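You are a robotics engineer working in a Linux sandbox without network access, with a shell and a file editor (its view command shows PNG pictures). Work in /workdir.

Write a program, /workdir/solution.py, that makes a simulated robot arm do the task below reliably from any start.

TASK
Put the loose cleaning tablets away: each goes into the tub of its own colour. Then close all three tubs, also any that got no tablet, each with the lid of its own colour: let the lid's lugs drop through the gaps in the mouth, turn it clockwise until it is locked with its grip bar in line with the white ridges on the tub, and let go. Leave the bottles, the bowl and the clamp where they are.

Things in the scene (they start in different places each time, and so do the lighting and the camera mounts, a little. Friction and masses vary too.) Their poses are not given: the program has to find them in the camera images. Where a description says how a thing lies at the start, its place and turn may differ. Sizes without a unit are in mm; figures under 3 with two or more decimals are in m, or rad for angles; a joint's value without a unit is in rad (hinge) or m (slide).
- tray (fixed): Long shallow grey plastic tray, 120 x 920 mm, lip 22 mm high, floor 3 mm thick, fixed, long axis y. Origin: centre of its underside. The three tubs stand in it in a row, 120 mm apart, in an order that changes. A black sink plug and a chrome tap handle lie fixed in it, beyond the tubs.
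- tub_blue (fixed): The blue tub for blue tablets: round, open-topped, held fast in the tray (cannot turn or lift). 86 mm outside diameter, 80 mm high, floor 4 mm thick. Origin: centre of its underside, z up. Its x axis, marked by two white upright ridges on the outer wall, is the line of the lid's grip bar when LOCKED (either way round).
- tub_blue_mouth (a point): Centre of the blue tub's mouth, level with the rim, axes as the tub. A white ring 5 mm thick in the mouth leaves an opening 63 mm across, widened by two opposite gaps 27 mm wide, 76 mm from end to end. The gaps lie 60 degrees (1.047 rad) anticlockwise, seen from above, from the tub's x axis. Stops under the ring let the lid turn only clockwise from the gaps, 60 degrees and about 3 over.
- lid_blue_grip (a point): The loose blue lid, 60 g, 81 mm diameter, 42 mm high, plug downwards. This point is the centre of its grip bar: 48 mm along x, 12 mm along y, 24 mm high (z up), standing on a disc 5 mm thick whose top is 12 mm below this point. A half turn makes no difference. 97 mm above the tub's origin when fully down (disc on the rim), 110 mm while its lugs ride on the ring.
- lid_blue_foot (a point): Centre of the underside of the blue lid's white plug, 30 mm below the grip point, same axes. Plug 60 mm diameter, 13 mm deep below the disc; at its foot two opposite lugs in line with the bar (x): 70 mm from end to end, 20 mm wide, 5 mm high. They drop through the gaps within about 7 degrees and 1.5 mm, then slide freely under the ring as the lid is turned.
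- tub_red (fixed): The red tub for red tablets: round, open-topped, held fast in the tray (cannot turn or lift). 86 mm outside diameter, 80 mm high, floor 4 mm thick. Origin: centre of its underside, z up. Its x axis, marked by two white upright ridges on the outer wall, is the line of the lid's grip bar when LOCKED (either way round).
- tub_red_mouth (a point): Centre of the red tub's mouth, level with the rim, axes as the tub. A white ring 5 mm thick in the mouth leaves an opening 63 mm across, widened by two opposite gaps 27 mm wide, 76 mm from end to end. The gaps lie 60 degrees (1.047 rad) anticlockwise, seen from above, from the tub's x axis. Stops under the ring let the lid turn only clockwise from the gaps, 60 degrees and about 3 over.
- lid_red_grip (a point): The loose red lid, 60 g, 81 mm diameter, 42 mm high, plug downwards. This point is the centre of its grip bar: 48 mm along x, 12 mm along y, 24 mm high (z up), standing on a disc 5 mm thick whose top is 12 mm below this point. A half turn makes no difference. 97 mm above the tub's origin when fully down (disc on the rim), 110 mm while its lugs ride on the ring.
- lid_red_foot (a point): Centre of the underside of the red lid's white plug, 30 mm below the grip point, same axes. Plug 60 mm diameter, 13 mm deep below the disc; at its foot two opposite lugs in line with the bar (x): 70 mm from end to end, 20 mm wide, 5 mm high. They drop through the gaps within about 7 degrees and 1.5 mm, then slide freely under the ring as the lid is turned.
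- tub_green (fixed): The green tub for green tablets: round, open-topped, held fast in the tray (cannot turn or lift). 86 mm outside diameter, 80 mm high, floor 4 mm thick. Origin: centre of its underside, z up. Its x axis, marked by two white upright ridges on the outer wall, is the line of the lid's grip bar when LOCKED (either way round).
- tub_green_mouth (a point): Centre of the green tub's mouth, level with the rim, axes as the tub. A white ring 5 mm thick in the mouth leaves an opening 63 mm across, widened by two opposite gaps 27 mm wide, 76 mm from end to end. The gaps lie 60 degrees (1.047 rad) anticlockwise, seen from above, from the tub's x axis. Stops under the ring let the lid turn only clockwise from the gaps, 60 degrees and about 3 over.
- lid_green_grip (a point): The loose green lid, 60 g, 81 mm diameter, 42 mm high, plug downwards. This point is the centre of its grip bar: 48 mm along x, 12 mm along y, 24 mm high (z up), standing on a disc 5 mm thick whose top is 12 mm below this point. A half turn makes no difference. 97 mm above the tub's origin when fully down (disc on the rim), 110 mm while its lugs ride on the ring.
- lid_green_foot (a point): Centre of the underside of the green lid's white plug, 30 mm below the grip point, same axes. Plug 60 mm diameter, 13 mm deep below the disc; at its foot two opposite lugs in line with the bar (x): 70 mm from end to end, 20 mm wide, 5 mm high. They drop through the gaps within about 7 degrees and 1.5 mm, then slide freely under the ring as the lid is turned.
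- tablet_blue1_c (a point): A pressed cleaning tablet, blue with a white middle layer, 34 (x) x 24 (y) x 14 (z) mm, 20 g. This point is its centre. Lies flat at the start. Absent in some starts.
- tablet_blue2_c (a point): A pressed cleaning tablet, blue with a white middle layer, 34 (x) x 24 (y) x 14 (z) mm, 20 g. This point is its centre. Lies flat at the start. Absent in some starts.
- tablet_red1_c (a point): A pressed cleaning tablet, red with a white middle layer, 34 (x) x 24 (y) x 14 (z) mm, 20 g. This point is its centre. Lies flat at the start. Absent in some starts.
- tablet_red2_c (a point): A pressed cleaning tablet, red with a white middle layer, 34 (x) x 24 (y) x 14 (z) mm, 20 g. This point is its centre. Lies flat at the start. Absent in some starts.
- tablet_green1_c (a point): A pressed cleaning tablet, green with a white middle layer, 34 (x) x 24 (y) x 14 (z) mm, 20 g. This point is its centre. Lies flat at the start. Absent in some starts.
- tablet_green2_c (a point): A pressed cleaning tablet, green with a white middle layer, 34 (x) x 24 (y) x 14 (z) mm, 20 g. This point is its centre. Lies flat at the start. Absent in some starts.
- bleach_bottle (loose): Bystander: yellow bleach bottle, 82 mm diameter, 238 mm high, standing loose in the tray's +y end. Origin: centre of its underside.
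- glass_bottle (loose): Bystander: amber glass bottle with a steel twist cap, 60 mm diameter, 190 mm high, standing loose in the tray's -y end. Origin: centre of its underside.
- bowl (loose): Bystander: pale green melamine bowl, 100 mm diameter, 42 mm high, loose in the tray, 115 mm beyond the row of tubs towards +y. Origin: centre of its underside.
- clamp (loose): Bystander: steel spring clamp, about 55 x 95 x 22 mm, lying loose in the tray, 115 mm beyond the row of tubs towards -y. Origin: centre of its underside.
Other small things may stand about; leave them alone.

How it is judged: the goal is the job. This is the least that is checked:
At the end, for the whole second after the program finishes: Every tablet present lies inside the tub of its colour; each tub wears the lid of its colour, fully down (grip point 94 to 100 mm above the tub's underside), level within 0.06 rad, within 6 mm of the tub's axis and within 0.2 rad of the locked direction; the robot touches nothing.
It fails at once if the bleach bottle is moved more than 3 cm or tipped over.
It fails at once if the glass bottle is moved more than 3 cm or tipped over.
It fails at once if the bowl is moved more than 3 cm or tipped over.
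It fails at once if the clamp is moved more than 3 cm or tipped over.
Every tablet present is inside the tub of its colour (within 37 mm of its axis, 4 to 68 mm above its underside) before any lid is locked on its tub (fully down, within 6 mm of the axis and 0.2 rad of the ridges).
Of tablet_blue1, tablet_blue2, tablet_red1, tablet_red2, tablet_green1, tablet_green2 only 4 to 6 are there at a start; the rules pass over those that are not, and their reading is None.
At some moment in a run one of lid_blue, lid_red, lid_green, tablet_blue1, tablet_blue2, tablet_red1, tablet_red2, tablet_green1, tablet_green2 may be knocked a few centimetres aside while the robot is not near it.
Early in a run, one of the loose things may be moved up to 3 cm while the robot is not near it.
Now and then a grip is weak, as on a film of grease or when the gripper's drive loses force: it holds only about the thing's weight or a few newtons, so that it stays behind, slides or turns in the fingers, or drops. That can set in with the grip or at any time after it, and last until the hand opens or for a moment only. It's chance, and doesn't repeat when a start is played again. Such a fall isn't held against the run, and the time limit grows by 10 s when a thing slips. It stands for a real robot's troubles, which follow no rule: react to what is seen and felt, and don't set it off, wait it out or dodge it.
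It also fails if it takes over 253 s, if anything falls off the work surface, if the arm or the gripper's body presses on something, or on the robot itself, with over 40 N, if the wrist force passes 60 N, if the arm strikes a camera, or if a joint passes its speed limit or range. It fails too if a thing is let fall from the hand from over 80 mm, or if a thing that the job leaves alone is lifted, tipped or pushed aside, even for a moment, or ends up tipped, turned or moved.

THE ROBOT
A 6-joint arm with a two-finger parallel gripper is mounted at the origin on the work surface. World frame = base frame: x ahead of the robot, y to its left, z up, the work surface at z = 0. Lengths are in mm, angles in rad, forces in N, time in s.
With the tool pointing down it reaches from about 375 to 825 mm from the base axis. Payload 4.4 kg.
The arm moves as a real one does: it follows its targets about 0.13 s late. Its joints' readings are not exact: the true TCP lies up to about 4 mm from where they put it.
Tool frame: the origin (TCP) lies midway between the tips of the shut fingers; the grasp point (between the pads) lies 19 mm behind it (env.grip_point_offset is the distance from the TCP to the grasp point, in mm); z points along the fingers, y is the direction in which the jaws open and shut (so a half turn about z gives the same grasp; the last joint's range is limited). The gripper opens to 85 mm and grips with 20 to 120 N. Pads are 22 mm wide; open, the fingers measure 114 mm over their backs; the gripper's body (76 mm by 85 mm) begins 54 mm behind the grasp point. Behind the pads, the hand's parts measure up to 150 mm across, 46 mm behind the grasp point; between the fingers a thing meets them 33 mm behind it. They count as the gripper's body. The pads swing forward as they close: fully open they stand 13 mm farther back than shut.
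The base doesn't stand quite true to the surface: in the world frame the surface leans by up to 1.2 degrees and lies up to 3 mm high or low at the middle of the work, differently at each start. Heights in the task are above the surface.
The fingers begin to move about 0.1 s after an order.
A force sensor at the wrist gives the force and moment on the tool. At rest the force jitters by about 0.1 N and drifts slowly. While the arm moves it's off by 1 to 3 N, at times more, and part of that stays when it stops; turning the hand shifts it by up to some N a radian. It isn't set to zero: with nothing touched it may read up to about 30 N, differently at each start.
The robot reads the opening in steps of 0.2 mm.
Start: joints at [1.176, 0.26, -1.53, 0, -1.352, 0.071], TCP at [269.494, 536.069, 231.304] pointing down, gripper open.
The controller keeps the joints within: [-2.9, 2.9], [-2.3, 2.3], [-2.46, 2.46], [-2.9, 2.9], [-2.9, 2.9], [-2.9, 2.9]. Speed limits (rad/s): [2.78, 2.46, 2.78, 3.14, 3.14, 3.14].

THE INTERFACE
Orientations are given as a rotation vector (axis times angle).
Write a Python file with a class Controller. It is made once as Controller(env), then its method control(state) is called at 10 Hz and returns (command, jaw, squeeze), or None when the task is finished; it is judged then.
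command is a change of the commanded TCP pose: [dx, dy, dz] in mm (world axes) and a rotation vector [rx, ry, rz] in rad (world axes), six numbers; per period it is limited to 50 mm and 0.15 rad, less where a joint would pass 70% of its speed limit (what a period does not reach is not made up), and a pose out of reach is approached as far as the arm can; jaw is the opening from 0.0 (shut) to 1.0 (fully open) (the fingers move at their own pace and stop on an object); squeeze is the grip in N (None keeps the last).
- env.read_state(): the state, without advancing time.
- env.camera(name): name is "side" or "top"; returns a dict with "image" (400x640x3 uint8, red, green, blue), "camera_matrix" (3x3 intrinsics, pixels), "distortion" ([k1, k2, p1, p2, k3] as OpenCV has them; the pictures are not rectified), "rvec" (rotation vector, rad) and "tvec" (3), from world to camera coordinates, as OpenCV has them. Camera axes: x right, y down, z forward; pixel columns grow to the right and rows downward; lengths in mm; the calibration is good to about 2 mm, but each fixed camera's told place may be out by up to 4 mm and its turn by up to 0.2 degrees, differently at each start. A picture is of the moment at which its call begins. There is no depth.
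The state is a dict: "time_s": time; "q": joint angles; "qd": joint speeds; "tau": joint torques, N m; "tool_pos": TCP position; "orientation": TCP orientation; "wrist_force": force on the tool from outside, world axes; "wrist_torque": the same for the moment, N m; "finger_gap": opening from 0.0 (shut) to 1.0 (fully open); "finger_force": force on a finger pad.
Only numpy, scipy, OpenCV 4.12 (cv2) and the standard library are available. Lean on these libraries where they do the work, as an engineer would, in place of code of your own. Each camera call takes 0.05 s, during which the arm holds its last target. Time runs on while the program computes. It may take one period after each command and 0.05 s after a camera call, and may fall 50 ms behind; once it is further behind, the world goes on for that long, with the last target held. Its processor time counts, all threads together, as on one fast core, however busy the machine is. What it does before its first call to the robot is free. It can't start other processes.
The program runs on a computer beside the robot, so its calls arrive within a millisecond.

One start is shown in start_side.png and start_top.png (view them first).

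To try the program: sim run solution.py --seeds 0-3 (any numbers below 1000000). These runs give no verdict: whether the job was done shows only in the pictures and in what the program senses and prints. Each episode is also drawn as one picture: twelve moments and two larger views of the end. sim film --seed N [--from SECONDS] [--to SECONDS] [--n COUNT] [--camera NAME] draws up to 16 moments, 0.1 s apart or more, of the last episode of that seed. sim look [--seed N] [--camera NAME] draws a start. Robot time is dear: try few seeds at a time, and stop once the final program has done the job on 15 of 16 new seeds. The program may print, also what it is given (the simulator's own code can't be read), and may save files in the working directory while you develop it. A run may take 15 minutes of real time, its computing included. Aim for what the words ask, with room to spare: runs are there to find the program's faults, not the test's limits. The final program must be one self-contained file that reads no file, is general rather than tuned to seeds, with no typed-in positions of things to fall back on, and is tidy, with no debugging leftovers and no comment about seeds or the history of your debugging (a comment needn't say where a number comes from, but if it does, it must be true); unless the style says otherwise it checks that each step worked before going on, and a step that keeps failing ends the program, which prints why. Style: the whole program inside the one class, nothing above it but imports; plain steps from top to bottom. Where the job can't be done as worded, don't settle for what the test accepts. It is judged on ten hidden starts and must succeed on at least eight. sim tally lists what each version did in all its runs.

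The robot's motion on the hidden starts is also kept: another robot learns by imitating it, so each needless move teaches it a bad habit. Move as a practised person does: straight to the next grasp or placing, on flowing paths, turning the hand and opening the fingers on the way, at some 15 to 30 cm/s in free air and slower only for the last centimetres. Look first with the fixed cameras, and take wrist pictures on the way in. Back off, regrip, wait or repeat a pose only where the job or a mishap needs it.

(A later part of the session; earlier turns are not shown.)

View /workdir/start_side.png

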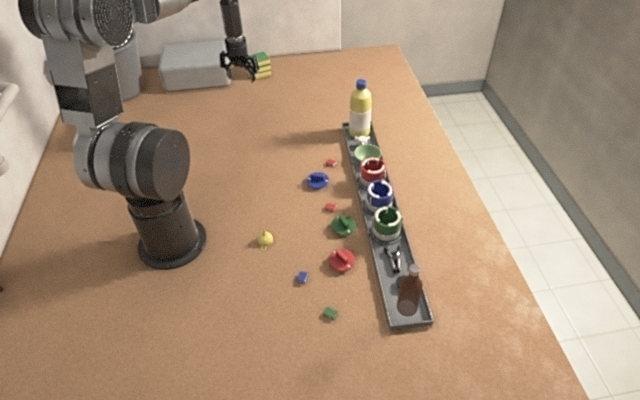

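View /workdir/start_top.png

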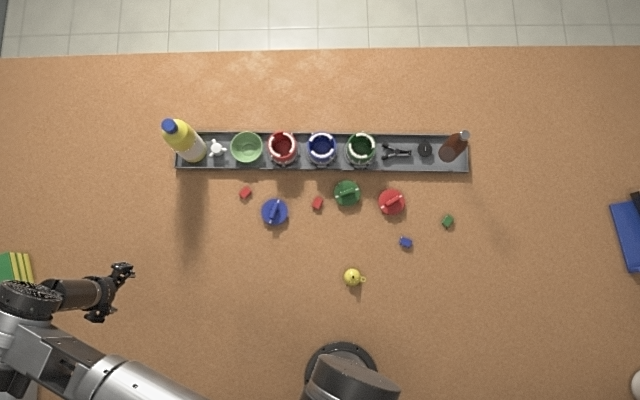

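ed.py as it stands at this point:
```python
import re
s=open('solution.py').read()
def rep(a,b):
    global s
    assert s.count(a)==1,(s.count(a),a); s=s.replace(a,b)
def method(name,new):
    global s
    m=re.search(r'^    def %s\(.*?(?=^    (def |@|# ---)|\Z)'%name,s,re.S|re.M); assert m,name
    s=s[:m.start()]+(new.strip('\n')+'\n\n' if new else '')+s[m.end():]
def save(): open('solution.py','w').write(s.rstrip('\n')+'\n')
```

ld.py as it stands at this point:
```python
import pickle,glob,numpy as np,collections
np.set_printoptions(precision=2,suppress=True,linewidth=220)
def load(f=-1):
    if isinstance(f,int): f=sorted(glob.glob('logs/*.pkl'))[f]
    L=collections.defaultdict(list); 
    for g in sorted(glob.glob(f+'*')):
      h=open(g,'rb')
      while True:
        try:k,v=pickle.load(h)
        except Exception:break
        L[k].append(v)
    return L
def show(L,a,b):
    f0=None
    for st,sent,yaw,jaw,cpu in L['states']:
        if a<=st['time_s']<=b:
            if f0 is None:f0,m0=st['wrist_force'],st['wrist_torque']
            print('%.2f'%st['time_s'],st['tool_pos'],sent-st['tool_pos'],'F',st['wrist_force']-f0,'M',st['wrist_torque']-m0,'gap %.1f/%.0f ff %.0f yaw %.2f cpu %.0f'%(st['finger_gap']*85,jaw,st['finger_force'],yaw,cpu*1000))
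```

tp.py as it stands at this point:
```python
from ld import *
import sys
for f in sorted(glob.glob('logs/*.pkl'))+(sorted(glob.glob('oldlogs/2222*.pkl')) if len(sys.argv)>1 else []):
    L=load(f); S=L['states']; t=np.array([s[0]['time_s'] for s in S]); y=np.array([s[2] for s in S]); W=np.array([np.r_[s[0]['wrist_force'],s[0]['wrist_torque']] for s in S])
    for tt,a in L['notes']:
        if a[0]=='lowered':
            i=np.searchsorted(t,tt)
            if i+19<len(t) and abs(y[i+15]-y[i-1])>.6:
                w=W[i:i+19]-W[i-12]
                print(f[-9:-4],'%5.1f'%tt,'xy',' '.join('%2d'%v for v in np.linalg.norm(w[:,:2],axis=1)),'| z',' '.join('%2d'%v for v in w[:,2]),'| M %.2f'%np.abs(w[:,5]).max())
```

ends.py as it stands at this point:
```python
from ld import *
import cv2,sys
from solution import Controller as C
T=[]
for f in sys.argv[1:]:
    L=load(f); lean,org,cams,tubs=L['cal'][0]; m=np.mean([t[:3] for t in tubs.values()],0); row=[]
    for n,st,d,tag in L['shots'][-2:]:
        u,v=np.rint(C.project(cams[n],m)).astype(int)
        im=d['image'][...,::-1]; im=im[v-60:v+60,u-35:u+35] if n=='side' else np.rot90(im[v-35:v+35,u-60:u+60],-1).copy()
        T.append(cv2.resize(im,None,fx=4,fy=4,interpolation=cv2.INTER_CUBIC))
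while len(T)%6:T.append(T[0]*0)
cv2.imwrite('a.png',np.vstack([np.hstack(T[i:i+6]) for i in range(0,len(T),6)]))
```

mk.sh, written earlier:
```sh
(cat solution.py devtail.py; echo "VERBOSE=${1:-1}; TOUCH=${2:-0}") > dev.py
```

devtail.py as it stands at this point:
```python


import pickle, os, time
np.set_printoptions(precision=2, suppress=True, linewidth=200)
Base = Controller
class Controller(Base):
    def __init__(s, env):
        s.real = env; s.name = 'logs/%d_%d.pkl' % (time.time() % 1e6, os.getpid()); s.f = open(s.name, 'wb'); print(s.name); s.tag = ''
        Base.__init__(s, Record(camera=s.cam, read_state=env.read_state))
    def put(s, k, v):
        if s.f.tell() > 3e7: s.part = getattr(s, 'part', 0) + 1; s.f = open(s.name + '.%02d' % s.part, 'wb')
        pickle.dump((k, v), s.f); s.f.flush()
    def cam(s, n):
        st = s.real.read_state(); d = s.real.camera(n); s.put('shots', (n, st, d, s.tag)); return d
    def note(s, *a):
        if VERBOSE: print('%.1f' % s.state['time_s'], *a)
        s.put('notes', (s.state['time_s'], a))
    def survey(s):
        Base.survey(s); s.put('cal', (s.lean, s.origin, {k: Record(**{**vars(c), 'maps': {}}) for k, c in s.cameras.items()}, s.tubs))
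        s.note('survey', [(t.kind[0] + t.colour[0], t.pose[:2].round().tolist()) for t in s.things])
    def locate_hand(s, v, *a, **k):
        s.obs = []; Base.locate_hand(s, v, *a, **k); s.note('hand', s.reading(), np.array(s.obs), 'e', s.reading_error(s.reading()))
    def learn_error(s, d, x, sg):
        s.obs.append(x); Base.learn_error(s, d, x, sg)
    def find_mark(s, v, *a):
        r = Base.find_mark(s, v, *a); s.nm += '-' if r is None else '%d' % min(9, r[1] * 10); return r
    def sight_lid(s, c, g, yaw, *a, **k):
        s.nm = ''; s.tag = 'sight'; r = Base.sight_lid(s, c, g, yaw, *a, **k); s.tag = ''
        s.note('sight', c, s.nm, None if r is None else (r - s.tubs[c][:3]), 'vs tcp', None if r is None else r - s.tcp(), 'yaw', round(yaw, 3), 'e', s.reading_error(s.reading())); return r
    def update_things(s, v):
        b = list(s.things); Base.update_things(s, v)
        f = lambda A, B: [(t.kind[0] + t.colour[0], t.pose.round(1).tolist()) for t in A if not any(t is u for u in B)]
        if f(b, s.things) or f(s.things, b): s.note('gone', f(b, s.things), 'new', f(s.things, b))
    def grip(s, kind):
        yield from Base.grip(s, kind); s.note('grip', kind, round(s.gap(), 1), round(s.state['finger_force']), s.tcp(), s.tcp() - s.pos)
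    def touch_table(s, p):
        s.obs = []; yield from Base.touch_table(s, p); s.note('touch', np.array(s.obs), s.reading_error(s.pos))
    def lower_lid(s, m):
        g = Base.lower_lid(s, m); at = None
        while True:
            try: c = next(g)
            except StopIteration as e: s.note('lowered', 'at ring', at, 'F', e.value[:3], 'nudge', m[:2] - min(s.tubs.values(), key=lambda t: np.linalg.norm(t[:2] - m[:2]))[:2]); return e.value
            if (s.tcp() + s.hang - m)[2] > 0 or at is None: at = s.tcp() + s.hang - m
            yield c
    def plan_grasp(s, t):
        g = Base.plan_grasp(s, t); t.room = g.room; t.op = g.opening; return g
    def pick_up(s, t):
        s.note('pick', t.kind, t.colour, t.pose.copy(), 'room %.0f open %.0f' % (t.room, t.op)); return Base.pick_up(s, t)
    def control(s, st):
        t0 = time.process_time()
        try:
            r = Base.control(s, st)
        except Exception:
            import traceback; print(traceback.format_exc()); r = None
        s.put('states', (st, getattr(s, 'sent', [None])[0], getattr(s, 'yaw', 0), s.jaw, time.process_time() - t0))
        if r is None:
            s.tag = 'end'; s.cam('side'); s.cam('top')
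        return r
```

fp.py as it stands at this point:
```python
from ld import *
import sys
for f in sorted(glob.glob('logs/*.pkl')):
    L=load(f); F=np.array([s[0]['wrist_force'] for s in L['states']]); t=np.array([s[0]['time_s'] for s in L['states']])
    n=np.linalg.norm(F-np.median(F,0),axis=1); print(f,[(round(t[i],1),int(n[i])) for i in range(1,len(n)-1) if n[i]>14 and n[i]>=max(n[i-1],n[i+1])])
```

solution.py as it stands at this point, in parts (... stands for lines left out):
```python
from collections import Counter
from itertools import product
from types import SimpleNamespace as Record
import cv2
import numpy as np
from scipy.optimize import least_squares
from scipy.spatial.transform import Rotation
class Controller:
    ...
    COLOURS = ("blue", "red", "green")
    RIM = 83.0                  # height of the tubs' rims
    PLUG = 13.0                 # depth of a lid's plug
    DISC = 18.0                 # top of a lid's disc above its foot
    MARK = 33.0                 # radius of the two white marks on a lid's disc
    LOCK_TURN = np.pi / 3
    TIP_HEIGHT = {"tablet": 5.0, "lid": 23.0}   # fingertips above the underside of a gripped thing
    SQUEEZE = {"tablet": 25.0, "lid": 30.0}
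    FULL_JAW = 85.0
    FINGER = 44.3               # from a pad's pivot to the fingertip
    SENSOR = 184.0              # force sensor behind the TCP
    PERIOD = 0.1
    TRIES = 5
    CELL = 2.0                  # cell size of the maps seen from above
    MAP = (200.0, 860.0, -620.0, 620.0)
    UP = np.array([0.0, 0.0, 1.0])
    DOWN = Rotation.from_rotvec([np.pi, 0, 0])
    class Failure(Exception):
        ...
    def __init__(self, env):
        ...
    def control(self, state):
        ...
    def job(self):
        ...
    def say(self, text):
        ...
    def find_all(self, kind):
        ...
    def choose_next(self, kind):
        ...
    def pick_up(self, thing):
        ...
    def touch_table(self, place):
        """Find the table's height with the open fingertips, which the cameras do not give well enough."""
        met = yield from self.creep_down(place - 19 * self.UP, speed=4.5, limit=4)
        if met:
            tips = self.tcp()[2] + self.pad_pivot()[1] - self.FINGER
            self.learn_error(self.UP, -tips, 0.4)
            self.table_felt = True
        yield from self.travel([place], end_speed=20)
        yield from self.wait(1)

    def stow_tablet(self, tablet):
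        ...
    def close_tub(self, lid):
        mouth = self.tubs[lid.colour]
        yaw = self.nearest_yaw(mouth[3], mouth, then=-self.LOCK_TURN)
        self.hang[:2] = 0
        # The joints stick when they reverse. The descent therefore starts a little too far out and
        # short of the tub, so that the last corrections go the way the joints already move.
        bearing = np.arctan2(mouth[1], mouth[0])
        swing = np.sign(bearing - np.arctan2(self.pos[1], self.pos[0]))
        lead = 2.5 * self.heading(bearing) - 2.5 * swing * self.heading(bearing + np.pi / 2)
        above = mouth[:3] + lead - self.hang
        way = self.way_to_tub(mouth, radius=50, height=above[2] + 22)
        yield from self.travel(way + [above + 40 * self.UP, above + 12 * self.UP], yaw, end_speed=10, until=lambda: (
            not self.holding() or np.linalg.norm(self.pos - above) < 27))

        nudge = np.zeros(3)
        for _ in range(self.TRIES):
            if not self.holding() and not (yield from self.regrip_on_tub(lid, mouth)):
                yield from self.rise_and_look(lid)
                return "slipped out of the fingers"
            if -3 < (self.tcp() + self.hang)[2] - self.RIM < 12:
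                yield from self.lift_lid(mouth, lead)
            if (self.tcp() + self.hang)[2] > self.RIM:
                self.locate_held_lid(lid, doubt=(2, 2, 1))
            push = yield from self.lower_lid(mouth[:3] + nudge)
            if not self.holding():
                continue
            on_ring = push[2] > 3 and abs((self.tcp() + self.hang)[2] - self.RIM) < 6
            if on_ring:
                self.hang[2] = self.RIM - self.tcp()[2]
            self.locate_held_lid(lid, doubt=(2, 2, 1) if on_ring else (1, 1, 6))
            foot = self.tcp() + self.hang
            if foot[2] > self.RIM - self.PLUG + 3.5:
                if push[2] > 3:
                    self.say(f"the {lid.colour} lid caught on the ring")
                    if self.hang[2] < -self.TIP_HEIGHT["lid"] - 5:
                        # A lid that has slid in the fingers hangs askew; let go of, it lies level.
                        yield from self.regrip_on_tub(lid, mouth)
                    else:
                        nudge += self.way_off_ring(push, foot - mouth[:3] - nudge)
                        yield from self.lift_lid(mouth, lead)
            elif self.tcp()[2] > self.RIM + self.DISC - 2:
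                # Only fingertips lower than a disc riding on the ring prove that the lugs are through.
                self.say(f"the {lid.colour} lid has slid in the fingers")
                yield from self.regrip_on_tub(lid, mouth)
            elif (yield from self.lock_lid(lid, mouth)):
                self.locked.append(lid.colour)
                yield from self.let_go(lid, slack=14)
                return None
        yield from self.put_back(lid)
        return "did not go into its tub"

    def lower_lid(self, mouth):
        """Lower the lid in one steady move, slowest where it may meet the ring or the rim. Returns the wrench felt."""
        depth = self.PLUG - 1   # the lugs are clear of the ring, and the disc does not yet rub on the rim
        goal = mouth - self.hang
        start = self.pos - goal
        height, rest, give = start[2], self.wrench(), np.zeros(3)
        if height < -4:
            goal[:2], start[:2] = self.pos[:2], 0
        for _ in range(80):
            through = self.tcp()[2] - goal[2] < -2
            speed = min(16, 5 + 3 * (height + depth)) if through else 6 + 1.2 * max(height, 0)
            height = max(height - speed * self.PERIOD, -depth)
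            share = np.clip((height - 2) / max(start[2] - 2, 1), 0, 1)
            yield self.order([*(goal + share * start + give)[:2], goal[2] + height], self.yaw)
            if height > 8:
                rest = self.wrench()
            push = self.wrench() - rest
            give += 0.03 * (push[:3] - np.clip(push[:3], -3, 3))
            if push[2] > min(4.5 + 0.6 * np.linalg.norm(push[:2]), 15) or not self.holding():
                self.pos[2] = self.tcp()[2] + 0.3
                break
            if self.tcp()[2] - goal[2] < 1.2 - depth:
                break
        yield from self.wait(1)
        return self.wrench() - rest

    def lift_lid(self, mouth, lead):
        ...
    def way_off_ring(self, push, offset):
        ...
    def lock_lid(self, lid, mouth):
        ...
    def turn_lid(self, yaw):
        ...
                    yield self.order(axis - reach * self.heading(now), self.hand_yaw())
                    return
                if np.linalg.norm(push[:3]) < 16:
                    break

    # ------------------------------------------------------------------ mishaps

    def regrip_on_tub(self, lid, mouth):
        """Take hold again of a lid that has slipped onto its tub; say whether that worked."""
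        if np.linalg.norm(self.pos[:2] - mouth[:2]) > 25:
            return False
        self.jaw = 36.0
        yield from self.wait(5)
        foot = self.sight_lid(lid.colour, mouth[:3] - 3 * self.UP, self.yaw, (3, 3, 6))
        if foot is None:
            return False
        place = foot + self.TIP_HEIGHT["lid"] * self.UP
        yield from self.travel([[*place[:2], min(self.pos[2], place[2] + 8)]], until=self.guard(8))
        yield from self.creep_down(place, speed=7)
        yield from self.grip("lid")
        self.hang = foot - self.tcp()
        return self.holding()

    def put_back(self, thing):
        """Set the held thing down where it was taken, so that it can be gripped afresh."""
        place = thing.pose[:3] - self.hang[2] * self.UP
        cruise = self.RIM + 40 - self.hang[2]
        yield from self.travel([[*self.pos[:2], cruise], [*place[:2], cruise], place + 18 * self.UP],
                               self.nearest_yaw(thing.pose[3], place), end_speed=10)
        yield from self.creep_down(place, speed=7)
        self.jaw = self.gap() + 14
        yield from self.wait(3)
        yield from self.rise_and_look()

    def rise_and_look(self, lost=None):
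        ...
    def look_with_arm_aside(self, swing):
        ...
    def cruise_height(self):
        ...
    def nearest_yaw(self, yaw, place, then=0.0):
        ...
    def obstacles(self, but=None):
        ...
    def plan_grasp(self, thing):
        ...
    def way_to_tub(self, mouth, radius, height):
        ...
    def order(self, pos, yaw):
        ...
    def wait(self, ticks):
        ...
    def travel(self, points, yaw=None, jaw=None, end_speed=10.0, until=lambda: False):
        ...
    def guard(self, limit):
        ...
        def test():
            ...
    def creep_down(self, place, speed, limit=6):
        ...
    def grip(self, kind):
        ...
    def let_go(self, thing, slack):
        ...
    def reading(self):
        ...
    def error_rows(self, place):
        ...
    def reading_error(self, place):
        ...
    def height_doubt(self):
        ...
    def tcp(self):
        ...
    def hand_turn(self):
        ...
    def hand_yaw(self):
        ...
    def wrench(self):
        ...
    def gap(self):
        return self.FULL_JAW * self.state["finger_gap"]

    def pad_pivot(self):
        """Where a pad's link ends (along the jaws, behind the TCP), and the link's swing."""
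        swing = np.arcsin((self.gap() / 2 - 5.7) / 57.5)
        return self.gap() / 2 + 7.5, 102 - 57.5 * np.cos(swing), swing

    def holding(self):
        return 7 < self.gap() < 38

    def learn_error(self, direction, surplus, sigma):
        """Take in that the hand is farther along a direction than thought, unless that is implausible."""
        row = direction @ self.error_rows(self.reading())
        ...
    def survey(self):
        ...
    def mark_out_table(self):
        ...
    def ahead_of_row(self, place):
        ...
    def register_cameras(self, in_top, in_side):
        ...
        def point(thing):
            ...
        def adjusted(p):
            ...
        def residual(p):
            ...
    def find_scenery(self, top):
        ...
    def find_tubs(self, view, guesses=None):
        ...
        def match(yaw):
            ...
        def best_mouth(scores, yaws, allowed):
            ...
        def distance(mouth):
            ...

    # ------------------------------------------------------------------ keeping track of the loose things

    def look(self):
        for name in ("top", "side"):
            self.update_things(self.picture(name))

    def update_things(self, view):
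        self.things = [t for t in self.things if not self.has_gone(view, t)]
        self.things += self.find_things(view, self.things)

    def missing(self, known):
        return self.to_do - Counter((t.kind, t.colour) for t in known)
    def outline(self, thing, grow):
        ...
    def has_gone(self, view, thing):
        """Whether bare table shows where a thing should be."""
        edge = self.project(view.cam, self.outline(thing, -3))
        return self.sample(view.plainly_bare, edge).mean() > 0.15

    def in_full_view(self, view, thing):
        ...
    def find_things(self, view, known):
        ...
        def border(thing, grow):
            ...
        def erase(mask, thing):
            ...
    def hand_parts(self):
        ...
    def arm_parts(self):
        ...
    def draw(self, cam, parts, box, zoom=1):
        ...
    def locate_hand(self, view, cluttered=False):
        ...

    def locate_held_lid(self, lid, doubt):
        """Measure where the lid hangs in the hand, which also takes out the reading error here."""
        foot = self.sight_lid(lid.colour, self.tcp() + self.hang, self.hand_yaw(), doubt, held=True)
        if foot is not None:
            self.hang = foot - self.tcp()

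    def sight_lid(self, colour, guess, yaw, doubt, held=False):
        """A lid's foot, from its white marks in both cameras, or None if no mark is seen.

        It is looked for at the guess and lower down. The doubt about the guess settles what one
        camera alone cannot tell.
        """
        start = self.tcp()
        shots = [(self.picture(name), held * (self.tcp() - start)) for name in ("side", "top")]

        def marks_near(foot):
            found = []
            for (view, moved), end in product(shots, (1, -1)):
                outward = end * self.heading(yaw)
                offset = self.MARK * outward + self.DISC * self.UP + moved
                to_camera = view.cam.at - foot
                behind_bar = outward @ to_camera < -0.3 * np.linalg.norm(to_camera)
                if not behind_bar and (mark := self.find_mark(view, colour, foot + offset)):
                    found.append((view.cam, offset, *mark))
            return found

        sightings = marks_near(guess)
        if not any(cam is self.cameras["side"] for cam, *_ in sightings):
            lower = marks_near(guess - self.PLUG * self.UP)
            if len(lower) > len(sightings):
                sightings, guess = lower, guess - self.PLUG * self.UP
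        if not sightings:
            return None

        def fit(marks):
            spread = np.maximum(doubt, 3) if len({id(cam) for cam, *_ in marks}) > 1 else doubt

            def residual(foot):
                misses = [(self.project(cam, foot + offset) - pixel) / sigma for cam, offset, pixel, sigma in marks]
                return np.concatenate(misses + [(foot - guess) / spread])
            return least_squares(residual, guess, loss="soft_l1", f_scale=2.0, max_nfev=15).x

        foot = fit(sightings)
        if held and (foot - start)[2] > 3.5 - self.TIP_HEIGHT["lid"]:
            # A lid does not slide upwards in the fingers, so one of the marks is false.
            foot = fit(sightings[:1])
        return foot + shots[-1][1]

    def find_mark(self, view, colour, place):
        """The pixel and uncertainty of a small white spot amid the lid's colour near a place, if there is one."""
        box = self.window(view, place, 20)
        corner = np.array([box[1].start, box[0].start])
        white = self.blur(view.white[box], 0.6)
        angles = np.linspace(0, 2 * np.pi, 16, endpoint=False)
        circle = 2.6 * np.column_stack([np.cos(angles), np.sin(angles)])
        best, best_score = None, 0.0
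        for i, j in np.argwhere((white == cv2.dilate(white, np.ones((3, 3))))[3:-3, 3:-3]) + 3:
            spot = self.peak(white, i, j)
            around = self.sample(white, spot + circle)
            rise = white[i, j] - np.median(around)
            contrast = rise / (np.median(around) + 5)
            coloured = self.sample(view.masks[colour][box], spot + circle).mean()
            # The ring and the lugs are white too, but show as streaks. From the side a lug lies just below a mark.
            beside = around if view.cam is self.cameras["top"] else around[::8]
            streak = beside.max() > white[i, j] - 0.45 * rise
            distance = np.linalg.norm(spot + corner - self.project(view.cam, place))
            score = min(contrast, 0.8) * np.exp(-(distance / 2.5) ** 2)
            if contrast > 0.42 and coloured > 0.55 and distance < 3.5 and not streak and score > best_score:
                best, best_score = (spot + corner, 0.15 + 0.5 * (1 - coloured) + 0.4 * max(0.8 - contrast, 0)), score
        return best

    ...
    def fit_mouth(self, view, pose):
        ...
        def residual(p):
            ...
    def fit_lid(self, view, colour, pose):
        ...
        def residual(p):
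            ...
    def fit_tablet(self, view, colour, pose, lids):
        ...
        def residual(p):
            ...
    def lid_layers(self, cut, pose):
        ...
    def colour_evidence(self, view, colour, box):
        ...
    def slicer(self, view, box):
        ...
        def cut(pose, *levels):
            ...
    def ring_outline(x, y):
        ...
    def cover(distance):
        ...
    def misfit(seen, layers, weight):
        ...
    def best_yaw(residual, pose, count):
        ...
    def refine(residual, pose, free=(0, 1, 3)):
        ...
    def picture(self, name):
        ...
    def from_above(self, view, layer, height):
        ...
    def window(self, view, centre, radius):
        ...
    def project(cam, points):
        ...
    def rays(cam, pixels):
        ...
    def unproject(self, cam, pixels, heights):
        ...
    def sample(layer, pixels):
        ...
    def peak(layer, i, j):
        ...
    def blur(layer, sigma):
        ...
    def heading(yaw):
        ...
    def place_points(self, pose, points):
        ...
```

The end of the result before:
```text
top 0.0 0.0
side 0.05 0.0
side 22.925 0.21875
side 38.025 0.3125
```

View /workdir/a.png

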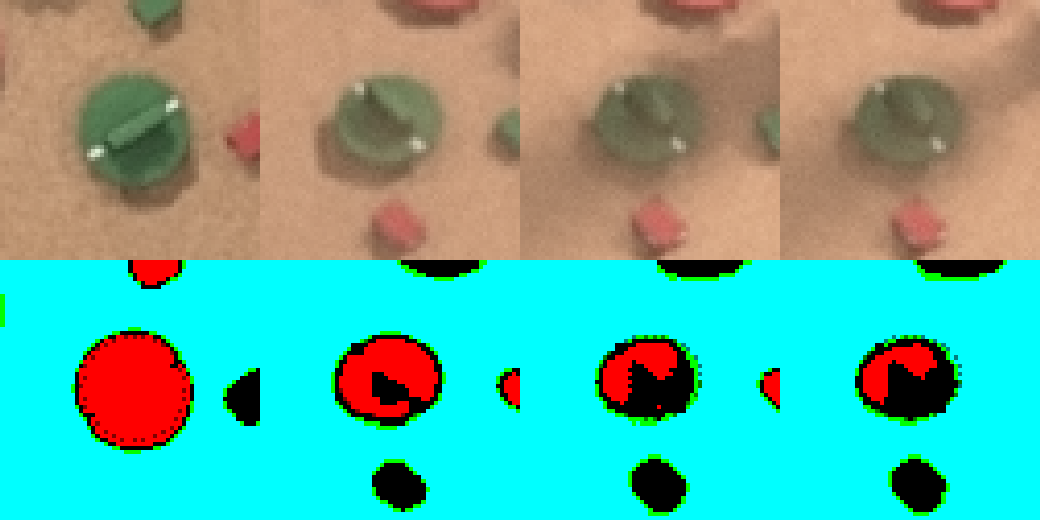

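```bash
cd /workdir && cp solution.py sol_d.py && cat > e16.py <<'E'
from ed import *
rep("self.outline(thing, -3))","self.outline(thing, -8 if thing.kind == \"lid\" else -3))")
rep('"lid": 30.0}','"lid": 26.0}')
rep("    TRIES = 5\n","    TRIES = 6\n")
a=s.index("        nudge = np.zeros(3)\n"); b=s.index("        yield from self.put_back(lid)")
import ed
ed.s=ed.s.replace(s[a:b],'''        nudge = None
        for _ in range(self.TRIES):
            if not self.holding() and not (yield from self.regrip_on_tub(lid, mouth)):
                yield from self.rise_and_look(lid)
                return "slipped out of the fingers"
            if -3 < self.lid_height() < 15:
                yield from self.lift_lid(mouth, lead)
            height_seen = self.lid_height() > 0 and self.locate_held_lid(lid)
            aim = mouth[:3] if nudge is None else mouth[:3] + nudge
            push = yield from self.lower_lid(aim, wary=not height_seen)
            if not self.holding():
                continue
            if self.lid_height() > -4 and nudge is None:
                self.say(f"the {lid.colour} lid caught on the ring")
                self.hang[2] -= self.lid_height()
                self.locate_held_lid(lid)
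                nudge = self.way_off_ring(push, self.tcp() + self.hang - aim)
            elif self.lid_height() > 4 - self.PLUG or self.tcp()[2] > self.RIM + self.DISC - 2:
                # Only fingertips lower than a disc riding on the ring prove that the lugs are through.
                self.say(f"the {lid.colour} lid has slid or tilted in the fingers")
                yield from self.regrip_on_tub(lid, mouth)
                nudge = None
            elif (yield from self.lock_lid()):
                self.locked.append(lid.colour)
                yield from self.let_go(lid, slack=14)
                return None
            else:
                self.say(f"the {lid.colour} lid did not turn; it is lowered further")
                self.hang[2] += 2
''')
rep('''    def lower_lid(self, mouth):
        """Lower the lid in one steady move, slowest where it may meet the ring or the rim. Returns the wrench felt."""
''','''    def lid_height(self):
        """The held lid's foot above the rim."""
        return (self.tcp() + self.hang)[2] - self.RIM

    def lower_lid(self, mouth, wary):
        """Lower the lid in one steady move, slowest where it may meet the ring or the rim. Returns the wrench felt."""
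''')
rep('''        for _ in range(80):
            through = self.tcp()[2] - goal[2] < -2
            speed = min(16, 5 + 3 * (height + depth)) if through else 6 + 1.2 * max(height, 0)
''','''        for _ in range(100):
            speed = 6.5 + (0.4 if wary else 1.3) * max(height, 0)
''')
rep("            if height > 8:\n","            if height > 16:\n")
method('lock_lid','''
    def lock_lid(self):
        """Turn the seated lid to the ridges; say whether it got there. If not, turn it back."""
        start = self.yaw
        yield from self.turn_lid(start - self.LOCK_TURN + 0.03)     # keeps an off-centre lug clear of its stop
        yield from self.wait(1)
        # A bar that stayed behind would have forced the fingers apart.
        if abs(self.hand_yaw() - (start - self.LOCK_TURN)) < 0.1 and 7 < self.gap() < 13.5:
            return True
        yield from self.turn_lid(start)
        return False
''')
method('regrip_on_tub','''
    def regrip_on_tub(self, lid, mouth):
        """Let the lid settle on its tub, feel for its disc and take hold again; say whether that worked."""
        if np.linalg.norm(self.pos[:2] - mouth[:2]) > 25:
            return False
        self.jaw = 36.0
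        yield from self.wait(5)
        foot, cameras = self.sight_lid(lid.colour, mouth[:3] - 3 * self.UP, (3, 3, 6))
        clear = max(foot[2] + 26 if cameras == 2 else self.RIM + (26 if cameras else 48), self.RIM + 13)
        yield from self.travel([[*foot[:2], min(self.pos[2], clear)]], until=self.guard(8))
        if not (yield from self.creep_down([*foot[:2], self.RIM - 2], speed=5, limit=4)):
            return False
        foot[2] = self.tip_height() - self.DISC
        if foot[2] > self.RIM + 10:
            return False
        foot[:2] = self.sight_lid(lid.colour, foot, (3, 3, 1))[0][:2]
        yield from self.travel([foot + (self.TIP_HEIGHT["lid"] + 1) * self.UP], end_speed=15)
        yield from self.wait(2)
        yield from self.grip("lid")
        self.hang = foot - self.tcp()
        return self.holding()
''')
rep('''            tips = self.tcp()[2] + self.pad_pivot()[1] - self.FINGER
            self.learn_error(self.UP, -tips, 0.4)
''','''            self.learn_error(self.UP, -self.tip_height(), 0.4)
''')
rep('''    def holding(self):''','''    def tip_height(self):
        return self.tcp()[2] + self.pad_pivot()[1] - self.FINGER

    def holding(self):''')
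method('locate_held_lid','''
    def locate_held_lid(self, lid):
        """Measure where the lid hangs in the hand; say whether both cameras saw it, which its height needs."""
        foot, cameras = self.sight_lid(lid.colour, self.tcp() + self.hang, (2, 2, 1), held=True)
        self.hang = foot - self.tcp()
        return cameras == 2
''')
rep('''    def sight_lid(self, colour, guess, yaw, doubt, held=False):
        """A lid's foot, from its white marks in both cameras, or None if no mark is seen.

        It is looked for at the guess and lower down. The doubt about the guess settles what one
        camera alone cannot tell.
        """
        start = self.tcp()
''','''    def sight_lid(self, colour, guess, doubt, held=False):
        """The foot of the lid at the fingers, from its white marks, and the number of cameras that saw any.

        It is looked for at the guess and lower down. The doubt about the guess settles what the
        pictures cannot tell.
        """
        start, yaw = self.tcp(), self.hand_yaw()
''')
rep('''        if not sightings:
            return None

        def fit(marks):
            spread = np.maximum(doubt, 3) if len({id(cam) for cam, *_ in marks}) > 1 else doubt
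''','''
        def fit(marks):
            cameras = len({id(cam) for cam, *_ in marks})
            spread = np.maximum(doubt, 3) if cameras == 2 else doubt
''')
rep('''            return least_squares(residual, guess, loss="soft_l1", f_scale=2.0, max_nfev=15).x

        foot = fit(sightings)
''','''            return least_squares(residual, guess, loss="soft_l1", f_scale=2.0, max_nfev=15).x, cameras

        foot, cameras = fit(sightings)
''')
rep('''            foot = fit(sightings[:1])
        return foot + shots[-1][1]
''','''            foot, cameras = fit(sightings[:1])
        return foot + shots[-1][1], cameras
''')
save()
E
python3 e16.py && python3 - <<'E'
s=open('devtail.py').read()
a=s.index("    def sight_lid"); b=s.index("    def update_things")
s=s[:a]+'''    def sight_lid(s, c, g, *a, **k):
        s.nm = ''; s.tag = 'sight'; R = Base.sight_lid(s, c, g, *a, **k); r = R[0]; s.tag = ''
        s.note('sight', c, s.nm, r - s.tubs[c][:3], 'vs tcp', r - s.tcp(), 'yaw', round(s.hand_yaw(), 3), 'e', s.reading_error(s.reading())); return R
'''+s[b:]
s=s.replace("def lower_lid(s, m):","def lower_lid(s, m, wary):").replace("Base.lower_lid(s, m)","Base.lower_lid(s, m, wary)").replace("'F', e.value[:3],","'h %.1f' % s.lid_height(), 'F', e.value[:3],")
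open('devtail.py','w').write(s)
E
sed -n '/def close_tub/,/def turn_lid/p' solution.py
cat > m7.py <<'E'
from ld import *
import solution
from solution import Record
src=open('solution.py').read().replace('contrast > 0.42','contrast > 0.28'); M={}; exec(src,M)
n1=n2=0
for f in sorted(glob.glob('logs/*.pkl'))+sorted(glob.glob('oldlogs/22[234]*.pkl')):
    L=load(f); S=L['shots']; cur={}; C=[]
    for K in (solution.Controller,M['Controller']):
        c=K(Record(camera=lambda n:cur[n],read_state=lambda:cur['st'])); cur.update(top=S[0][2],side=S[1][2],st=S[0][1]); c.survey(); C.append(c)
    for t,a in L['notes']:
        if a[0]=='sight':
            for nm in('top','side'):
                n,st,d,tag=min([s for s in S if s[0]==nm],key=lambda s:abs(s[1]['time_s']-t)); cur[n]=d;cur['st']=st
            R=[]
            for c in C:
                c.state=st; c.yaw=a[7]; c.error_fit[:]=0; c.error_fit[[0,3,6]]=a[9]
                p,k=c.sight_lid(a[1],c.tcp()-23*c.UP,(2,2,1),held=True); R.append(np.r_[p-c.tcp(),k])
            if c.tcp()[2]>125 and np.abs(R[0]-R[1]).max()>.5: print(f,'%.1f'%t,a[2],*R)
E
python3 m7.py
```

```text
    def close_tub(self, lid):
        mouth = self.tubs[lid.colour]
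        yaw = self.nearest_yaw(mouth[3], mouth, then=-self.LOCK_TURN)
        self.hang[:2] = 0
        # The joints stick when they reverse. The descent therefore starts a little too far out and
        # short of the tub, so that the last corrections go the way the joints already move.
        bearing = np.arctan2(mouth[1], mouth[0])
        swing = np.sign(bearing - np.arctan2(self.pos[1], self.pos[0]))
        lead = 2.5 * self.heading(bearing) - 2.5 * swing * self.heading(bearing + np.pi / 2)
        above = mouth[:3] + lead - self.hang
        way = self.way_to_tub(mouth, radius=50, height=above[2] + 22)
        yield from self.travel(way + [above + 40 * self.UP, above + 12 * self.UP], yaw, end_speed=10, until=lambda: (
            not self.holding() or np.linalg.norm(self.pos - above) < 27))

        nudge = None
        for _ in range(self.TRIES):
            if not self.holding() and not (yield from self.regrip_on_tub(lid, mouth)):
                yield from self.rise_and_look(lid)
                return "slipped out of the fingers"
            if -3 < self.lid_height() < 15:
                yield from self.lift_lid(mouth, lead)
            height_seen = self.lid_height() > 0 and self.locate_held_lid(lid)
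            aim = mouth[:3] if nudge is None else mouth[:3] + nudge
            push = yield from self.lower_lid(aim, wary=not height_seen)
            if not self.holding():
                continue
            if self.lid_height() > -4 and nudge is None:
                self.say(f"the {lid.colour} lid caught on the ring")
                self.hang[2] -= self.lid_height()
                self.locate_held_lid(lid)
                nudge = self.way_off_ring(push, self.tcp() + self.hang - aim)
            elif self.lid_height() > 4 - self.PLUG or self.tcp()[2] > self.RIM + self.DISC - 2:
                # Only fingertips lower than a disc riding on the ring prove that the lugs are through.
                self.say(f"the {lid.colour} lid has slid or tilted in the fingers")
                yield from self.regrip_on_tub(lid, mouth)
                nudge = None
            elif (yield from self.lock_lid()):
                self.locked.append(lid.colour)
                yield from self.let_go(lid, slack=14)
                return None
            else:
                self.say(f"the {lid.colour} lid did not turn; it is lowered further")
                self.hang[2] += 2
        yield from self.put_back(lid)
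        return "did not go into its tub"

    def lid_height(self):
        """The held lid's foot above the rim."""
        return (self.tcp() + self.hang)[2] - self.RIM

    def lower_lid(self, mouth, wary):
        """Lower the lid in one steady move, slowest where it may meet the ring or the rim. Returns the wrench felt."""
        depth = self.PLUG - 1   # the lugs are clear of the ring, and the disc does not yet rub on the rim
        goal = mouth - self.hang
        start = self.pos - goal
        height, rest, give = start[2], self.wrench(), np.zeros(3)
        if height < -4:
            goal[:2], start[:2] = self.pos[:2], 0
        for _ in range(100):
            speed = 6.5 + (0.4 if wary else 1.3) * max(height, 0)
            height = max(height - speed * self.PERIOD, -depth)
            share = np.clip((height - 2) / max(start[2] - 2, 1), 0, 1)
            yield self.order([*(goal + share * start + give)[:2], goal[2] + height], self.yaw)
            if height > 16:
                rest = self.wrench()
            push = self.wrench() - rest
            give += 0.03 * (push[:3] - np.clip(push[:3], -3, 3))
            if push[2] > min(4.5 + 0.6 * np.linalg.norm(push[:2]), 15) or not self.holding():
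                self.pos[2] = self.tcp()[2] + 0.3
                break
            if self.tcp()[2] - goal[2] < 1.2 - depth:
                break
        yield from self.wait(1)
        return self.wrench() - rest

    def lift_lid(self, mouth, lead):
        """Back up to where a new descent can start."""
        above = mouth[:3] + lead + 20 * self.UP - self.hang
        yield from self.travel([[*self.pos[:2], above[2] - 6], above], end_speed=25)

    def way_off_ring(self, push, offset):
        """A step away from the side on which the lid rests, unless its seen offset explains the miss."""
        moment = 1000 * push[3:] + np.cross((self.SENSOR - self.hang[2]) * self.UP, push[:3])
        away = np.array([moment[1], -moment[0], 0.0])
        away /= np.linalg.norm(away) + 1e-6
        return away * np.clip(2.2 + away @ offset, 0.4, 1.5)

    def lock_lid(self):
        """Turn the seated lid to the ridges; say whether it got there. If not, turn it back."""
        start = self.yaw
        yield from self.turn_lid(start - self.LOCK_TURN + 0.03)     # keeps an off-centre lug clear of its stop
        yield from self.wait(1)
        # A bar that stayed behind would have forced the fingers apart.
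        if abs(self.hand_yaw() - (start - self.LOCK_TURN)) < 0.1 and 7 < self.gap() < 13.5:
            return True
        yield from self.turn_lid(start)
        return False

    def turn_lid(self, yaw):
logs/224989_29008.pkl 64.2 --1--1 [  1.56  -4.23 -22.99   1.  ] [  0.9   -4.47 -21.     2.  ]
```

```bash
cd /workdir && cat > e17.py <<'E'
from ed import *
rep('''            if height > 16:
                rest = self.wrench()
            push = self.wrench() - rest
''','''            push = self.wrench() - rest
            if height > 5 and abs(push[2]) < 2.5:
                rest = rest + 0.5 * push    # the sensor's offset changes with the motion
''')
save()
E
python3 e17.py; cat > inject.py <<'E'

Dev = Controller
class Controller(Dev):
    case = -1; drop = 0; armed = False; wrong = 0
    def find_mark(s, v, *a):
        if v.cam is s.cameras['side']: s.nm += 'x'; return None
        return Dev.find_mark(s, v, *a)
    def pick_up(s, t):
        if t.kind == 'lid':
            s.case += 1; s.note('CASE', s.case)
            if s.case == 0: t.pose[2] += 9
            s.armed = s.case == 1; s.wrong = 2 * (s.case == 2)
        return (yield from Dev.pick_up(s, t))
    def lower_lid(s, m, wary):
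        if s.wrong: s.wrong -= 1; m = m + [3.5, 0, 0]
        return Dev.lower_lid(s, m, wary)
    def control(s, st):
        r = Dev.control(s, st)
        if r and s.armed and s.holding() and s.jaw == 0:
            if min(np.linalg.norm(m[:2] - s.tcp()[:2]) for m in s.tubs.values()) < 9 and s.tcp()[2] < 134:
                s.drop = 4; s.armed = False; s.note('INJECT', s.tcp())
        if r and s.drop:
            s.drop -= 1; r = (r[0], 20 / 85, r[2])
        return r
E
sh mk.sh 1 0; cat dev.py inject.py > inj.py; mv logs/* oldlogs/; sim run inj.py --seeds 207,19 > out.txt; grep -v -E " (hand|pick tablet|grip tablet) " out.txt; python3 fp.py; python3 tp.py; python3 ends.py logs/*.pkl
```

```text
seed 207: ran (105.77 s, 0.92 s of it while the program computed)
  peaks (forces smoothed over 0.04 s; joint_speed as a share of its limit): {'wrist_N': 17.15, 'joint_speed': 0.51}
  printed:
    logs/225987_5021.pkl
    0.1 survey [('lb', [532.0, -251.0]), ('tb', [524.0, 151.0]), ('tb', [439.0, 104.0]), ('lr', [393.0, 237.0]), ('tr', [422.0, -83.0]), ('tr', [424.0, 446.0]), ('lg', [547.0, 1.0]), ('tg', [548.0, -109.0]), ('tg', [388.0, -399.0])]
    5.7 touch [-1.65] [-1.59  5.61 -2.04]
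    44.9 CASE 0
    44.9 pick lid green [546.86   1.14   9.     2.04] room 12 open 36
    47.6 grip lid 11.0 30 [546.7    1.51  32.04] [-0.17  0.37  0.04]
    49.9 sight green x-1x-1 [-1.03 -0.67 32.14] vs tcp [ -1.47   2.53 -23.15] yaw 0.811 e [ 0.9   1.61 -1.24]
    51.7 lowered at ring [ 0.24 -0.    7.35] h 7.2 F [-4.65  1.23 13.24] nudge [0. 0.]
    51.7 s: the green lid caught on the ring
    51.7 sight green x-1x-1 [2.27 0.09 0.11] vs tcp [  0.55   2.62 -30.25] yaw 0.812 e [ 0.91  1.61 -1.24]
    52.3 sight green x-1x-1 [-0.58 -0.43 11.57] vs tcp [  0.33   2.32 -30.27] yaw 0.815 e [ 0.9   1.61 -1.24]
    56.4 lowered at ring [0.21 0.27 0.59] h -11.4 F [ 0.57 -0.55  2.69] nudge [-0.4   0.02]
    56.4 s: the green lid has slid or tilted in the fingers
    56.9 sight green x-1x-1 [-1.37  0.75 -4.6 ] vs tcp [ -0.8    2.78 -23.44] yaw 0.813 e [ 0.9   1.62 -1.24]
    60.8 sight green x-1x-1 [  1.05   0.67 -13.64] vs tcp [  1.99  -0.46 -16.4 ] yaw 0.813 e [ 0.89  1.64 -1.24]
    61.7 grip lid 11.3 30 [701.54  18.05  91.82] [-0.44  0.57 -1.46]
    61.9 lowered at ring [  1.05   0.67 -13.72] h -13.5 F [ 0.34  0.5  -6.02] nudge [0. 0.]
    63.7 CASE 1
    63.7 pick lid blue [ 531.58 -250.68    0.     -0.05] room 12 open 36
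    67.0 grip lid 11.3 30 [ 531.6  -250.53   23.4 ] [0.03 0.15 0.4 ]
    68.9 sight blue x-1x-1 [ 1.24 -6.27 35.4 ] vs tcp [ -0.85   0.92 -23.49] yaw 0.738 e [ 0.99  1.1  -1.11]
    69.0 INJECT [ 702.96 -108.1   133.47]
    69.7 lowered at ring [ 1.05 -1.06 17.2 ] h 15.4 F [-0.13  0.03 -0.45] nudge [0. 0.]
    70.3 sight blue x-1x-1 [-3.25  0.68 -6.72] vs tcp [ -4.51   2.39 -45.59] yaw 0.736 e [ 0.99  1.13 -1.11]
    76.0 sight blue x-1x-1 [  0.78   1.09 -13.53] vs tcp [  3.87   0.19 -16.35] yaw 0.737 e [ 0.97  1.15 -1.13]
    76.8 grip lid 11.2 32 [ 702.93 -101.91   93.22] [-0.06  0.24 -0.15]
    77.0 lowered at ring [  0.78   1.09 -13.63] h -13.3 F [  1.76   6.57 -10.86] nudge [0. 0.]
    78.8 CASE 2
    78.8 pick lid red [393.38 237.46   0.     3.03] room 12 open 36
    82.7 grip lid 11.2 32 [393.57 237.73  23.6 ] [0.19 0.28 0.6 ]
    84.9 sight red x-1x-1 [ 0.56  8.16 36.14] vs tcp [ -0.8   -0.47 -23.67] yaw 1.165 e [ 0.7   3.16 -1.23]
    87.9 lowered at ring [0.15 0.26 0.11] h -1.8 F [-2.96 -0.47 11.82] nudge [3.5 0. ]
    87.9 s: the red lid caught on the ring
    87.9 sight red x-1x-1 [ 3.61  0.04 -0.01] vs tcp [ -0.86  -0.67 -21.9 ] yaw 1.162 e [ 0.73  3.1  -1.22]
    88.5 sight red x-1x-1 [ 0.16 -0.83 11.31] vs tcp [ -0.69  -0.66 -21.89] yaw 1.161 e [ 0.72  3.1  -1.22]
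    90.9 lowered at ring [0.16 0.26 0.02] h -0.0 F [-3.12 -0.38 11.33] nudge [ 3.13 -0.16]
    90.9 s: the red lid has slid or tilted in the fingers
    91.4 sight red x-1x-1 [-0.65  0.4  -3.64] vs tcp [ -4.64  -0.36 -25.42] yaw 1.162 e [ 0.73  3.11 -1.22]
    93.9 sight red x-1x-1 [-1.67 -0.06 -3.15] vs tcp [ -1.22  -0.84 -16.5 ] yaw 1.162 e [ 0.71  3.11 -1.23]
    94.8 grip lid 11.3 28 [697.68 137.83 104.52] [-0.25  0.46  0.63]
    95.7 lowered at ring [-1.67 -0.06 -3.12] h -6.2 F [ 5.39  2.17 10.72] nudge [0. 0.]
    95.7 s: the red lid has slid or tilted in the fingers
    96.2 sight red x-1x-1 [-3.22 -1.53 -6.93] vs tcp [ -2.13  -2.17 -25.57] yaw 1.162 e [ 0.71  3.11 -1.23]
    100.3 sight red x-1x-1 [ -1.34  -0.91 -13.57] vs tcp [  1.68   0.43 -16.41] yaw 1.163 e [ 0.7   3.1  -1.23]
    101.2 grip lid 11.2 32 [698.08 136.3   91.57] [-0.18 -0.22 -1.8 ]
    101.4 lowered at ring [ -1.34  -0.91 -13.63] h -13.5 F [-6.32  2.62 -6.82] nudge [0. 0.]
    104.4 s: done: the tablets are put away and the three lids are locked
seed 19: ran (104.1 s, 1.1 s of it while the program computed)
  peaks (forces smoothed over 0.04 s; joint_speed as a share of its limit): {'wrist_N': 37.69, 'joint_speed': 0.48}
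  printed:
    logs/225989_5019.pkl
    0.1 survey [('lb', [381.0, 208.0]), ('tb', [432.0, -90.0]), ('tb', [426.0, 119.0]), ('lr', [434.0, 34.0]), ('tr', [472.0, 217.0]), ('tr', [387.0, -370.0]), ('lg', [510.0, -226.0]), ('tg', [392.0, -204.0]), ('tg', [367.0, 396.0])]
    6.2 touch [0.51] [1.86 1.42 0.97]
    12.9 gone [('tg', [391.8, -203.6, 0.0, 0.2])] new [('tg', [356.9, -220.9, 0.0, 0.2])]
    13.1 s: the blue tablet or a thing near it had been moved
    46.9 CASE 0
    46.9 pick lid red [434.13  34.29   9.     1.06] room 12 open 36
    49.9 grip lid 11.0 31 [433.84  34.65  32.02] [-0.29  0.36  0.02]
    51.9 sight red x-2x-2 [ 0.08  6.16 34.64] vs tcp [ -2.61  -1.39 -23.19] yaw 0.902 e [4.46 2.37 2.42]
    53.5 lowered at ring [0.06 0.31 8.16] h 8.1 F [-4.49  0.17 14.68] nudge [0. 0.]
    53.5 s: the red lid caught on the ring
    53.5 sight red x-1x-1 [ 2.45 -0.52  0.15] vs tcp [ -0.38  -2.21 -31.11] yaw 0.898 e [4.47 2.36 2.42]
    54.1 sight red x-1x-1 [-1.61 -0.37 11.65] vs tcp [ -1.32  -1.84 -31.18] yaw 0.897 e [4.47 2.36 2.41]
    58.2 lowered at ring [0.21 0.03 0.48] h -11.6 F [-0.19 -0.2   0.05] nudge [-0.4  -0.04]
    58.2 s: the red lid has slid or tilted in the fingers
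    58.8 sight red x-1x-1 [-1.83 -0.61 -5.09] vs tcp [ -2.81  -2.72 -24.65] yaw 0.898 e [4.47 2.36 2.42]
    62.5 sight red x-2x-2 [  0.08  -0.31 -12.17] vs tcp [  1.49   0.08 -16.39] yaw 0.897 e [4.47 2.35 2.41]
    63.4 grip lid 11.2 32 [701.58  44.95  91.72] [-1.07  0.03 -3.06]
    63.6 lowered at ring [  0.08  -0.31 -12.23] h -11.0 F [-0.1  -0.15  0.1 ] nudge [0. 0.]
    65.4 CASE 1
    65.4 pick lid green [ 509.76 -225.63    0.      0.7 ] room 12 open 36
    68.8 grip lid 11.3 31 [ 509.65 -225.51   23.28] [-0.1   0.12  0.28]
    70.7 sight green x-2x-2 [ 2.66 -3.45 32.94] vs tcp [  0.42  -2.03 -23.2 ] yaw 1.153 e [4.49 2.03 2.38]
    70.8 INJECT [698.03 -75.73 132.82]
    71.5 lowered at ring [ 2.09 -2.77 18.82] h 16.7 F [-0.32  0.33 -0.38] nudge [0. 0.]
    72.1 sight green x-1x-1 [ 1.01  1.1  -2.22] vs tcp [  0.89   1.39 -42.  ] yaw 1.149 e [4.48 2.03 2.38]
    77.5 sight green x-1x-1 [  4.04  -0.14 -11.89] vs tcp [  2.8   -1.77 -16.36] yaw 1.149 e [4.48 2.04 2.38]
    78.3 grip lid 12.0 24 [697.84 -74.06  94.39] [-2.75  0.55 -0.62]
    78.5 lowered at ring [  4.04  -0.14 -12.  ] h -12.0 F [-1.12 -0.62  1.02] nudge [0. 0.]
    80.8 CASE 2
    80.8 pick lid blue [381.08 207.8    0.     0.39] room 12 open 36
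    84.6 grip lid 11.2 31 [381.38 208.07  23.66] [0.29 0.26 0.66]
    87.5 sight blue x-1x-1 [ 1.49  0.64 34.2 ] vs tcp [ -0.67  -3.46 -23.59] yaw 1.039 e [4.5  1.88 2.51]
    90.1 lowered at ring [0.17 0.21 0.49] h 0.4 F [-2.64 -0.34 11.83] nudge [3.5 0. ]
    90.1 s: the blue lid caught on the ring
    90.2 sight blue x-1x-1 [ 4.39  1.58 -0.02] vs tcp [ -0.06  -2.06 -24.05] yaw 1.035 e [4.5  1.88 2.52]
    90.8 sight blue x-1x-1 [-0.49  2.23 10.56] vs tcp [ -0.41  -2.65 -24.04] yaw 1.035 e [4.5  1.87 2.51]
    93.1 lowered at ring [0.16 0.51 0.39] h -0.1 F [-2.73  0.22 11.77] nudge [ 3.15 -0.19]
    93.1 s: the blue lid has slid or tilted in the fingers
    93.7 sight blue x-1x-1 [-1.79  1.32 -6.03] vs tcp [ -5.61  -1.62 -29.92] yaw 1.035 e [4.5  1.88 2.52]
    98.5 sight blue x-1x-1 [ -2.08   0.57 -11.7 ] vs tcp [ -0.35  -0.46 -16.47] yaw 1.035 e [4.5  1.86 2.5 ]
    99.3 grip lid 11.3 35 [ 687.74 -192.88   89.41] [-0.87  0.63 -5.88]
    99.5 lowered at ring [ -2.08   0.57 -11.71] h -11.7 F [-3.2   2.33 -5.43] nudge [0. 0.]
    102.7 s: done: the tablets are put away and the three lids are locked
seed 19 drawn, picture: /workdir/pics/film_75_19.png
seed 207 drawn, picture: /workdir/pics/film_75_207.png
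2 run
logs/225987_5021.pkl [(np.float64(25.4), 15), (np.float64(32.5), 15), (np.float64(76.8), 14), (np.float64(77.7), 15), (np.float64(78.0), 16), (np.float64(78.6), 16)]
logs/225989_5019.pkl [(np.float64(5.8), 17), (np.float64(14.8), 15), (np.float64(21.5), 16), (np.float64(28.6), 15), (np.float64(36.0), 14), (np.float64(43.4), 14), (np.float64(49.9), 15), (np.float64(53.5), 14), (np.float64(53.8), 14), (np.float64(62.7), 20), (np.float64(78.6), 27), (np.float64(78.8), 27), (np.float64(80.0), 37), (np.float64(80.6), 32), (np.float64(84.6), 14), (np.float64(99.2), 35), (np.float64(99.7), 29), (np.float64(101.2), 16)]
_5021  61.9 xy  2  0  0  0  0  0  3  9  7  7  9 11  9  4  4  3  2  0  0 | z -1  0  0 -1  0 -1 -1  0  0 -1 -1  0  0  0  0 -1  0  0  0 | M 0.11
_5021  77.0 xy  5  5  8  9 11 13 14 15 14 15 16 13 15 15 15 15 15  0  0 | z -2 -2  0 -1 -1  0  0  0  0  0  0  0  0  0  0  0  0  0  0 | M 0.19
_5021 101.4 xy  2  3  3  1  0  0  0  0  1  0  1  0  0  0  0  0  0  0  0 | z -1 -1 -1  0 -1  0  0  0 -1 -1 -1 -1 -1 -1 -1  0 -1  0  0 | M 0.02
_5019  63.6 xy  0  0  0  0  0  0  0  0  1  1  2  2  0  0  1  1  1  0  0 | z  0  0 -1 -1 -1 -1 -2 -1 -2 -1 -2 -2 -1 -1 -1 -2 -2  0  0 | M 0.08
_5019  78.5 xy 19 19 18 18 16 13 10  7  3  2  1  3  5 11 25 29 27 26 25 | z 19 19 20 19 18 16 14 13 12 11 11  0  0  3 22 23 22 22 21 | M 0.57
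_5019  99.5 xy 25 25 26 25 24 22 20 17 15 14 11 12 10 10 12 14 15 16 16 | z 11 11 11 11 10  9  8  7  6  5  4  4  3  3  4  3  1  1  2 | M 0.24
```

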